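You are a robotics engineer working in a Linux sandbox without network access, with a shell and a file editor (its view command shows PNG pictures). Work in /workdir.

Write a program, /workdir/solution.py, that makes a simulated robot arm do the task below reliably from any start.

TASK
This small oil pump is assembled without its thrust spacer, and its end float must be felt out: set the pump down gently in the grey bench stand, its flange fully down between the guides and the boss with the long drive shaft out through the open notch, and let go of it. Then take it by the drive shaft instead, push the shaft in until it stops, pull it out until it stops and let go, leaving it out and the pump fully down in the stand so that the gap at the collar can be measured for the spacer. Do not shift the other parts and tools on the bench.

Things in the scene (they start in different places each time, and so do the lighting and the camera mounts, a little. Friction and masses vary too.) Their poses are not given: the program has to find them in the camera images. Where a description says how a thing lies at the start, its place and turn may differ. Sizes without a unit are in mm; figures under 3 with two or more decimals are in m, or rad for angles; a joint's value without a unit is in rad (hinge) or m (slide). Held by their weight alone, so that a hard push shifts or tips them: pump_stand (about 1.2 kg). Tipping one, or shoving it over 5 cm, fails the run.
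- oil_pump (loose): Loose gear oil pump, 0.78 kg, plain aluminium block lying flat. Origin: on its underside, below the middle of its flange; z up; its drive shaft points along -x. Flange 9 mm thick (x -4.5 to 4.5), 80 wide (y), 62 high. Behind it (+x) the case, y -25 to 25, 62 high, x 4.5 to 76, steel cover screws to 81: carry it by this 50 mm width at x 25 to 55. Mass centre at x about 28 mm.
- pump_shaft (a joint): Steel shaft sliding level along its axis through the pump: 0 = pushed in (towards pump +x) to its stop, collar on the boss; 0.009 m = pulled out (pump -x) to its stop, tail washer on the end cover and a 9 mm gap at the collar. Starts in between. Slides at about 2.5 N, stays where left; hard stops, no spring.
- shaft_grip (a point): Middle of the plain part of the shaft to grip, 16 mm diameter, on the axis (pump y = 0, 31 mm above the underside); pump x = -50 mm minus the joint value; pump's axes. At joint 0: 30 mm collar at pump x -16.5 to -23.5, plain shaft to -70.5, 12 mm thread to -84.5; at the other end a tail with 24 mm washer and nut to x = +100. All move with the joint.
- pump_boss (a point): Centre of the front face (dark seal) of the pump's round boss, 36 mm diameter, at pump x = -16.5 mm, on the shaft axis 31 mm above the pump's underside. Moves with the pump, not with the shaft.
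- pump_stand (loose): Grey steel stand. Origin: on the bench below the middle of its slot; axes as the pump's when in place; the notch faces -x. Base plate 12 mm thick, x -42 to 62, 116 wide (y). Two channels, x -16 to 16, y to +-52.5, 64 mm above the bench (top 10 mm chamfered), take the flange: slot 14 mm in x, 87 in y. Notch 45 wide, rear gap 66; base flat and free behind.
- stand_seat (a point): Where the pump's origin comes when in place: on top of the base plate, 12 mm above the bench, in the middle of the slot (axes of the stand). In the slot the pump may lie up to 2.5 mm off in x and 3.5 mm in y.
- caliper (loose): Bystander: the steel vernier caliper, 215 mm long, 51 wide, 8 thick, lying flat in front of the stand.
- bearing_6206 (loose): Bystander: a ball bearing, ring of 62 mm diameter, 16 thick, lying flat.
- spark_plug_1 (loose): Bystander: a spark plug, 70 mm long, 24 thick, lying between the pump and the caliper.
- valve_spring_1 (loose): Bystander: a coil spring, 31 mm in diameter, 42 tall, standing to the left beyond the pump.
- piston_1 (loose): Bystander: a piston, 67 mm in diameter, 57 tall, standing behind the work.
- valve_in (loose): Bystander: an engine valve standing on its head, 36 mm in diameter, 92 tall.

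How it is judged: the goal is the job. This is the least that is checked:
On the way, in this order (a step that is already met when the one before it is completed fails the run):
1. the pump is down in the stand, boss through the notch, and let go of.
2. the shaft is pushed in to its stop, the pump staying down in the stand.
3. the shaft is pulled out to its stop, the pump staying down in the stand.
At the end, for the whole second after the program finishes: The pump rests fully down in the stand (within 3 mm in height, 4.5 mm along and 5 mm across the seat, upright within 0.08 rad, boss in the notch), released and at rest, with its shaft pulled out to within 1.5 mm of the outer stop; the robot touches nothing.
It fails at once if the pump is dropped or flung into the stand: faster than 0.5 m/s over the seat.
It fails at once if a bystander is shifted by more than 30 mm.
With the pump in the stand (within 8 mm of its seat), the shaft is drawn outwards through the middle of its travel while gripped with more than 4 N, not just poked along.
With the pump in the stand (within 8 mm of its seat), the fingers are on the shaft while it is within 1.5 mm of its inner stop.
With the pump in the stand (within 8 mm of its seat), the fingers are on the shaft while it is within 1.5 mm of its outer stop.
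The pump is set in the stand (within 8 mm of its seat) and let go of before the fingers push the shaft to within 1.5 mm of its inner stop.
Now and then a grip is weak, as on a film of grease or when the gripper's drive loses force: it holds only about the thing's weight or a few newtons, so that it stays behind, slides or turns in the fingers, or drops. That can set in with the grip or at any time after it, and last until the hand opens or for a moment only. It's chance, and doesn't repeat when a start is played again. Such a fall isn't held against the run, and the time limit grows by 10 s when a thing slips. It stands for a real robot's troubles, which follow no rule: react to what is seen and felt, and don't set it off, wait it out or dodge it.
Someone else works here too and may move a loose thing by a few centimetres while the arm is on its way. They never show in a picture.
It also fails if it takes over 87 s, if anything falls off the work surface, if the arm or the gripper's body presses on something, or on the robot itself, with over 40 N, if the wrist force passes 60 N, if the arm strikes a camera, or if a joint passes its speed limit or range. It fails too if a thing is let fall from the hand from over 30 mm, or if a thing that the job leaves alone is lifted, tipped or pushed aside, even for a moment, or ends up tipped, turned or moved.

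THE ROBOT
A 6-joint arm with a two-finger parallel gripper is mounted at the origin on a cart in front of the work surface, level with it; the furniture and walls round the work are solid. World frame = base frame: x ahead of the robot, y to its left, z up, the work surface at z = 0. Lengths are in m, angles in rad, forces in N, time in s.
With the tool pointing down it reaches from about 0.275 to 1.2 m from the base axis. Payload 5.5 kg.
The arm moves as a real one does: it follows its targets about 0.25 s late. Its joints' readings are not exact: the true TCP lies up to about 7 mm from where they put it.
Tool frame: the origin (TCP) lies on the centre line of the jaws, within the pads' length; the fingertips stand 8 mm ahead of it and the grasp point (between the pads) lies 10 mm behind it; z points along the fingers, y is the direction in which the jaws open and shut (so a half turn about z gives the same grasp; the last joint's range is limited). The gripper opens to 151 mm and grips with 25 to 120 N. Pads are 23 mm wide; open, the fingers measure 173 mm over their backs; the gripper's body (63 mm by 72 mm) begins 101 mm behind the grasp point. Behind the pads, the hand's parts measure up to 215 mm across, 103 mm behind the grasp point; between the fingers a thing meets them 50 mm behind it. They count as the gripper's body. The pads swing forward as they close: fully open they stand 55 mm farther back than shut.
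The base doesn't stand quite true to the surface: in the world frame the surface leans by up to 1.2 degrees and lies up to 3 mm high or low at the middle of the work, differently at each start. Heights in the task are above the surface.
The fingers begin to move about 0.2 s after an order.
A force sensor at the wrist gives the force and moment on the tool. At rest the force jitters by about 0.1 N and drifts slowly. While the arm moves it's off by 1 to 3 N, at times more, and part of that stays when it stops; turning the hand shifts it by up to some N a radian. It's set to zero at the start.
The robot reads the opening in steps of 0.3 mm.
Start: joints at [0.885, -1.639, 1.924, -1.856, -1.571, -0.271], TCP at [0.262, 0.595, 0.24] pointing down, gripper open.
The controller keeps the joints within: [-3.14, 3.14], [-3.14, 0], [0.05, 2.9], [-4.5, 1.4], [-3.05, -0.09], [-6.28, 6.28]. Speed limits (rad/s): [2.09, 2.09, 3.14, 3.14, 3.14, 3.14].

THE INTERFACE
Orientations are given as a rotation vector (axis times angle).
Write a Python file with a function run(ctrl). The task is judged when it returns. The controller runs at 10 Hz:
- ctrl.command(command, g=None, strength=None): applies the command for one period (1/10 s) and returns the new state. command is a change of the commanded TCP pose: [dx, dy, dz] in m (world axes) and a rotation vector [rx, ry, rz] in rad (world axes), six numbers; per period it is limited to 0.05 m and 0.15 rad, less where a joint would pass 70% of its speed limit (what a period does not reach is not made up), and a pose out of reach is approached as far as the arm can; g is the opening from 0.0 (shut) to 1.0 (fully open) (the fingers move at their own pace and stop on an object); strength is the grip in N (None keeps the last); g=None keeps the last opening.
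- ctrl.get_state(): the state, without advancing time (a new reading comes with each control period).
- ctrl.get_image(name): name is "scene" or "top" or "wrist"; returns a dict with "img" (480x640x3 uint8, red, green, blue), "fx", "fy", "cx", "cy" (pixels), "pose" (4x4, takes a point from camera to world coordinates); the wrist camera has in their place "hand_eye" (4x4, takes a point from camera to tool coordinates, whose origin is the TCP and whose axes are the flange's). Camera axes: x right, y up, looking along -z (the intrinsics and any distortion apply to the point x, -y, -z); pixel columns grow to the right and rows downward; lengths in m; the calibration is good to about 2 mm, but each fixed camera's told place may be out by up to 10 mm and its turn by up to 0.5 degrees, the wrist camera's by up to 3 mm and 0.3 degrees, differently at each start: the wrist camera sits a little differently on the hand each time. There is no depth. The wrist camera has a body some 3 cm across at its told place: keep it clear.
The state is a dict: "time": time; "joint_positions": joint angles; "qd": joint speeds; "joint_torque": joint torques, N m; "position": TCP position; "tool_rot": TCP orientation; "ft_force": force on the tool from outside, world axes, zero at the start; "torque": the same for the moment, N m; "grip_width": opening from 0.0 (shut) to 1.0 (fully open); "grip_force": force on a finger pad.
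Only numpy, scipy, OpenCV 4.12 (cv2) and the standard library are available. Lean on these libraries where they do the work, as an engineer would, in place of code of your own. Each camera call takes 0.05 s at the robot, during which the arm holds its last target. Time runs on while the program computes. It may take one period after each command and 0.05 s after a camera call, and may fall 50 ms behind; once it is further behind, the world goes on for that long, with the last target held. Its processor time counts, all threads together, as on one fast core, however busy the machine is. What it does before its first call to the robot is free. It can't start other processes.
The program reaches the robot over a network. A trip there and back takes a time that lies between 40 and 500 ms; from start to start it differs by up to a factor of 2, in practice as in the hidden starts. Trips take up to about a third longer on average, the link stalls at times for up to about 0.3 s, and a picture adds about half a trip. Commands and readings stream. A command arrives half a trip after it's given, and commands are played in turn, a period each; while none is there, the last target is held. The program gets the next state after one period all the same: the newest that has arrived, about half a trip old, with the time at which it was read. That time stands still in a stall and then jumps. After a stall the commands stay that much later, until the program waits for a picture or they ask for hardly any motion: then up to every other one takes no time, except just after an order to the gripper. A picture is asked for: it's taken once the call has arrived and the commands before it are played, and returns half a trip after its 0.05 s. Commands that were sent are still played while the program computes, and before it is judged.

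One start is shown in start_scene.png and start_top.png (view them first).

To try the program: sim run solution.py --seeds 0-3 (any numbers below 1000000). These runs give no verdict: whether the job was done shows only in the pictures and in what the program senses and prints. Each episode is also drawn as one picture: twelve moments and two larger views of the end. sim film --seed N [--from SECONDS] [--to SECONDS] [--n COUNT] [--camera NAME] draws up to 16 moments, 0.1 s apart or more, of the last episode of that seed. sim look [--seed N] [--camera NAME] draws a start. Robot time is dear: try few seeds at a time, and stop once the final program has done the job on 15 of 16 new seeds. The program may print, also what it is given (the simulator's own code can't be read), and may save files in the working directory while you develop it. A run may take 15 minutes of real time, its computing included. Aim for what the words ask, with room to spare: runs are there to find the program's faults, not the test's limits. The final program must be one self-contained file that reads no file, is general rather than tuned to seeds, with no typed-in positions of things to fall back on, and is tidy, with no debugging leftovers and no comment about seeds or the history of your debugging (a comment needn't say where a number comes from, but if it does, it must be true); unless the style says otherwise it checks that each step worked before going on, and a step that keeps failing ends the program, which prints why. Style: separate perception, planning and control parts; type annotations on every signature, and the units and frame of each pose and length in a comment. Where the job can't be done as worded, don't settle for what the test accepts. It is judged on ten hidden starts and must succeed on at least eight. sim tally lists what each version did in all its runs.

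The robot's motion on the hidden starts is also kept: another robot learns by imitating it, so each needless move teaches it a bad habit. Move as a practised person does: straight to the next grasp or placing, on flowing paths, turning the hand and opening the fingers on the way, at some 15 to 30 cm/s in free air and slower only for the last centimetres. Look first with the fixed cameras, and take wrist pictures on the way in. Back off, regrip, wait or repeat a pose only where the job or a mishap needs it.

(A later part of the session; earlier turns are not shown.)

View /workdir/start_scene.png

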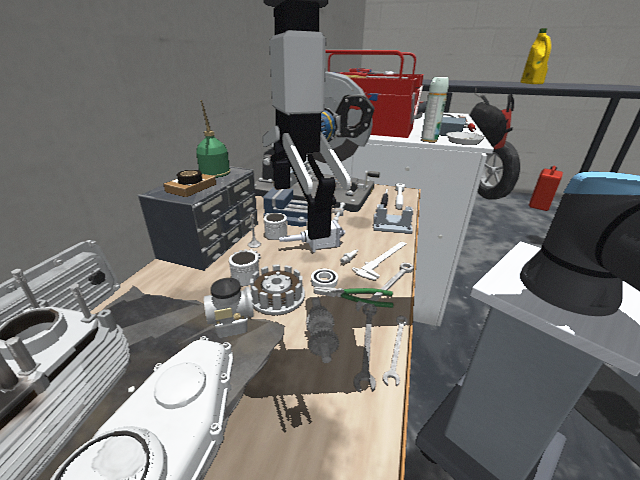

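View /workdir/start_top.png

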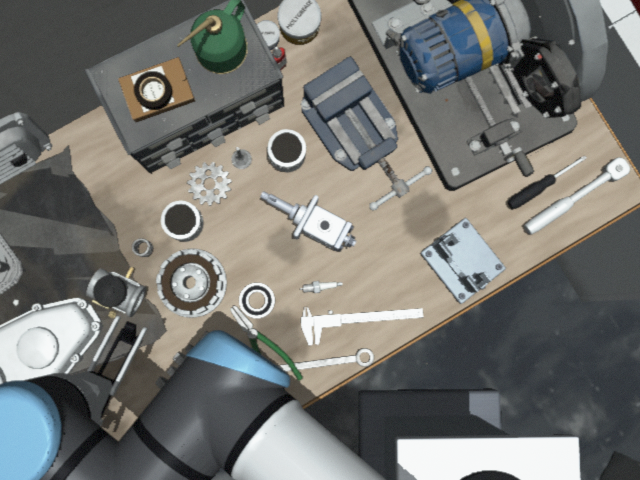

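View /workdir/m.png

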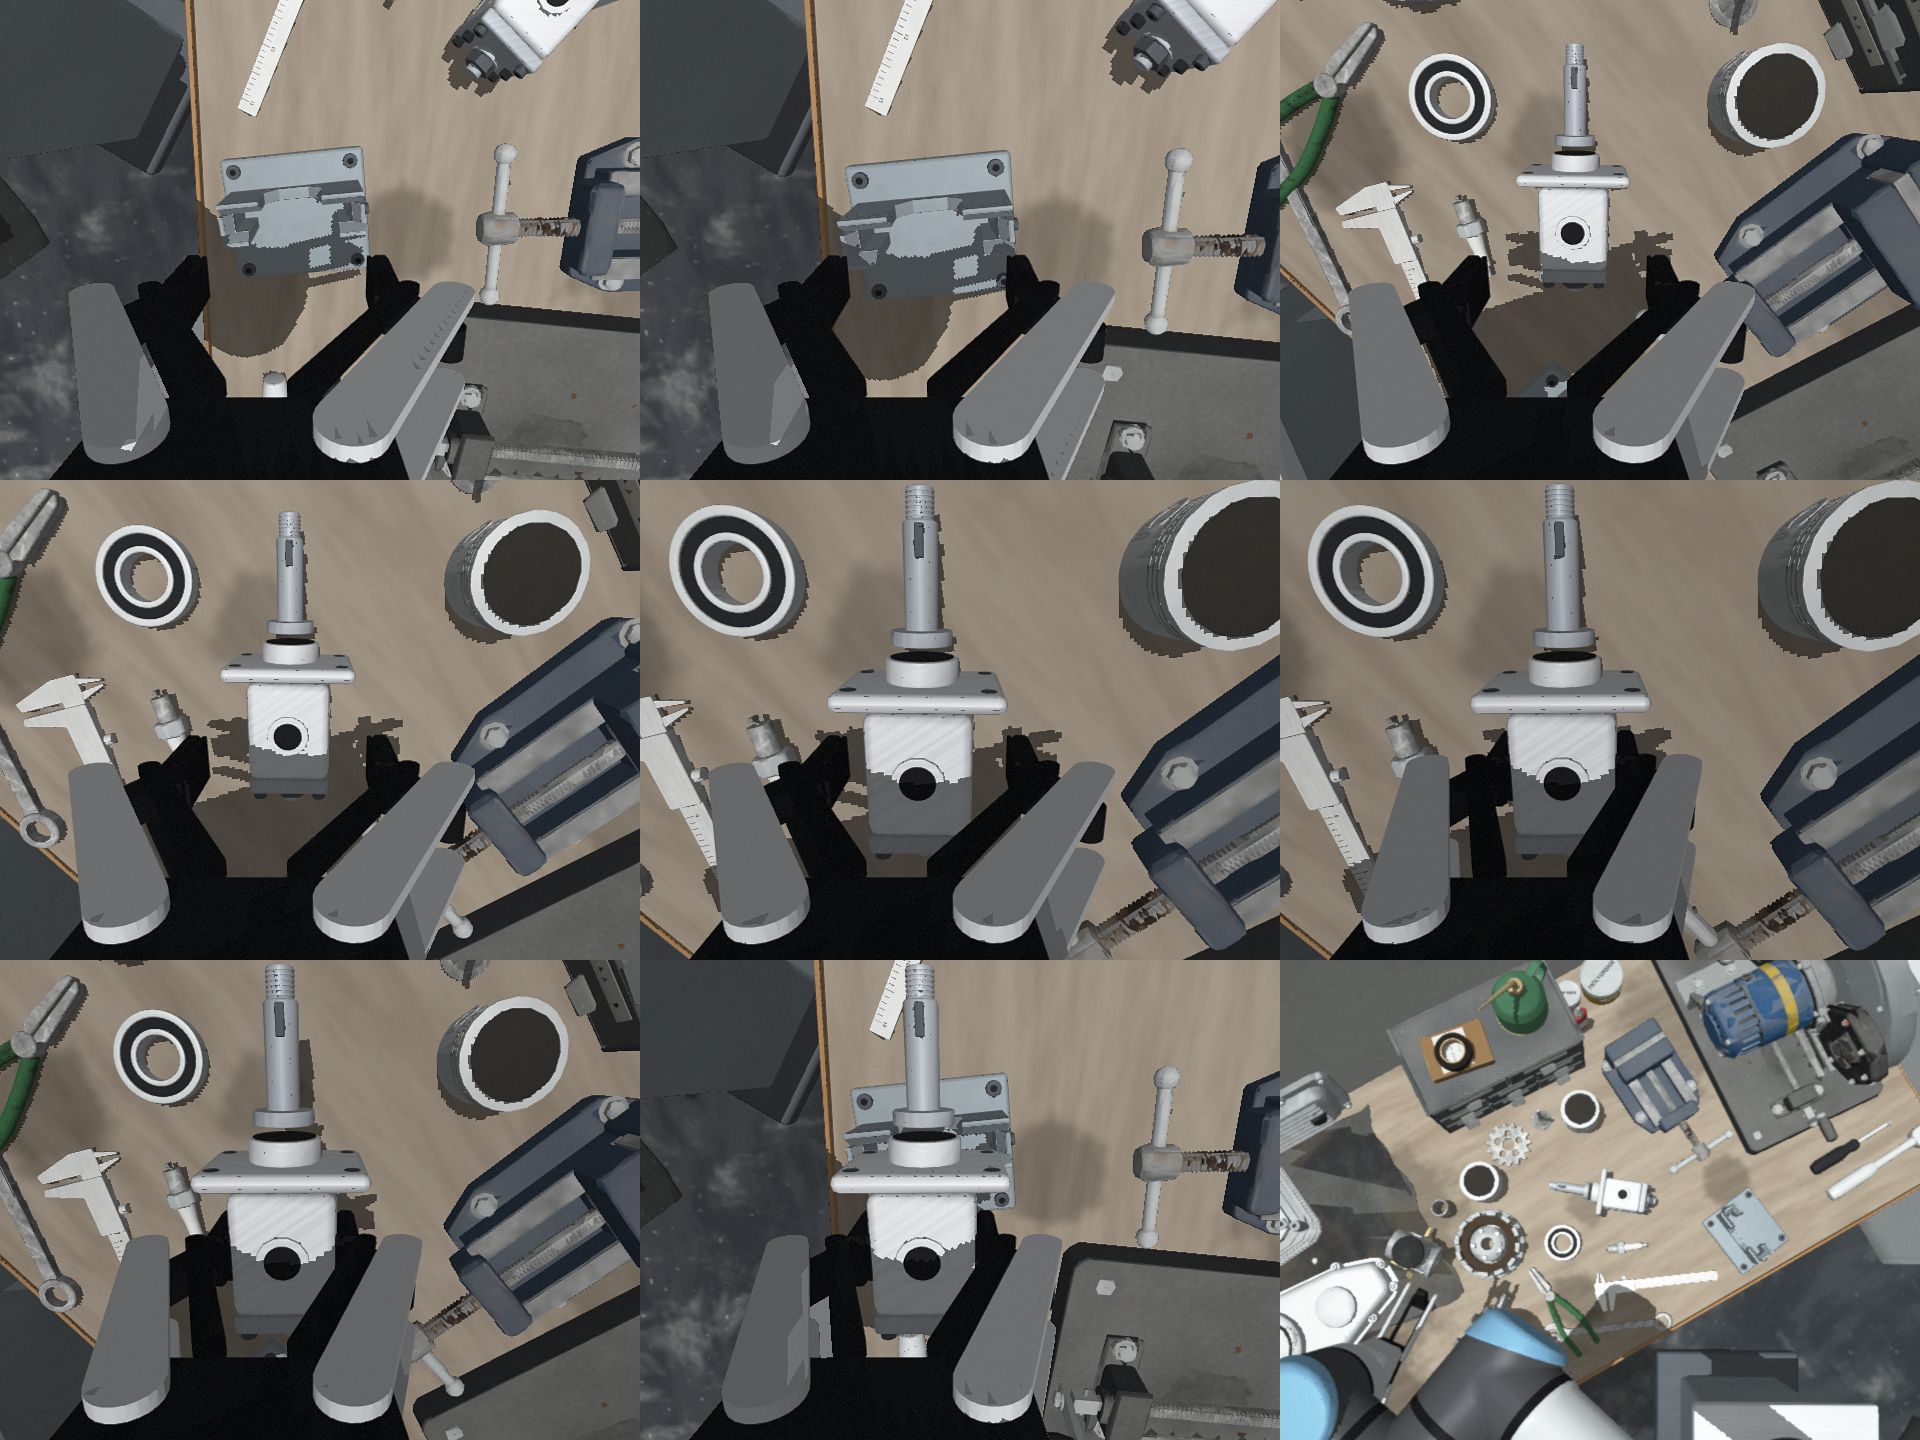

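```bash
cd /workdir; python3 -c "
import pickle,cv2,numpy as np
d=pickle.load(open('data/p2.pkl','rb'))
I=[p[0]['img'][...,::-1] for p in d['pics']]
z=lambda a,k:cv2.resize(a,None,fx=k,fy=k,interpolation=cv2.INTER_CUBIC)
cv2.imwrite('m.png',np.hstack([z(I[1][130:330,185:385],5),z(I[7][90:290,185:385],5)]))
cv2.imwrite('m2.png',np.hstack([z(I[4][0:400,175:385],3),z(I[3][20:340,205:373],3.75),z(d['top']['img'][170:330,260:520,::-1],7.5)[:,:]])[:,:,:])
"
```

View /workdir/m.png

View /workdir/m2.png

View /workdir/pics/film_3_0.png

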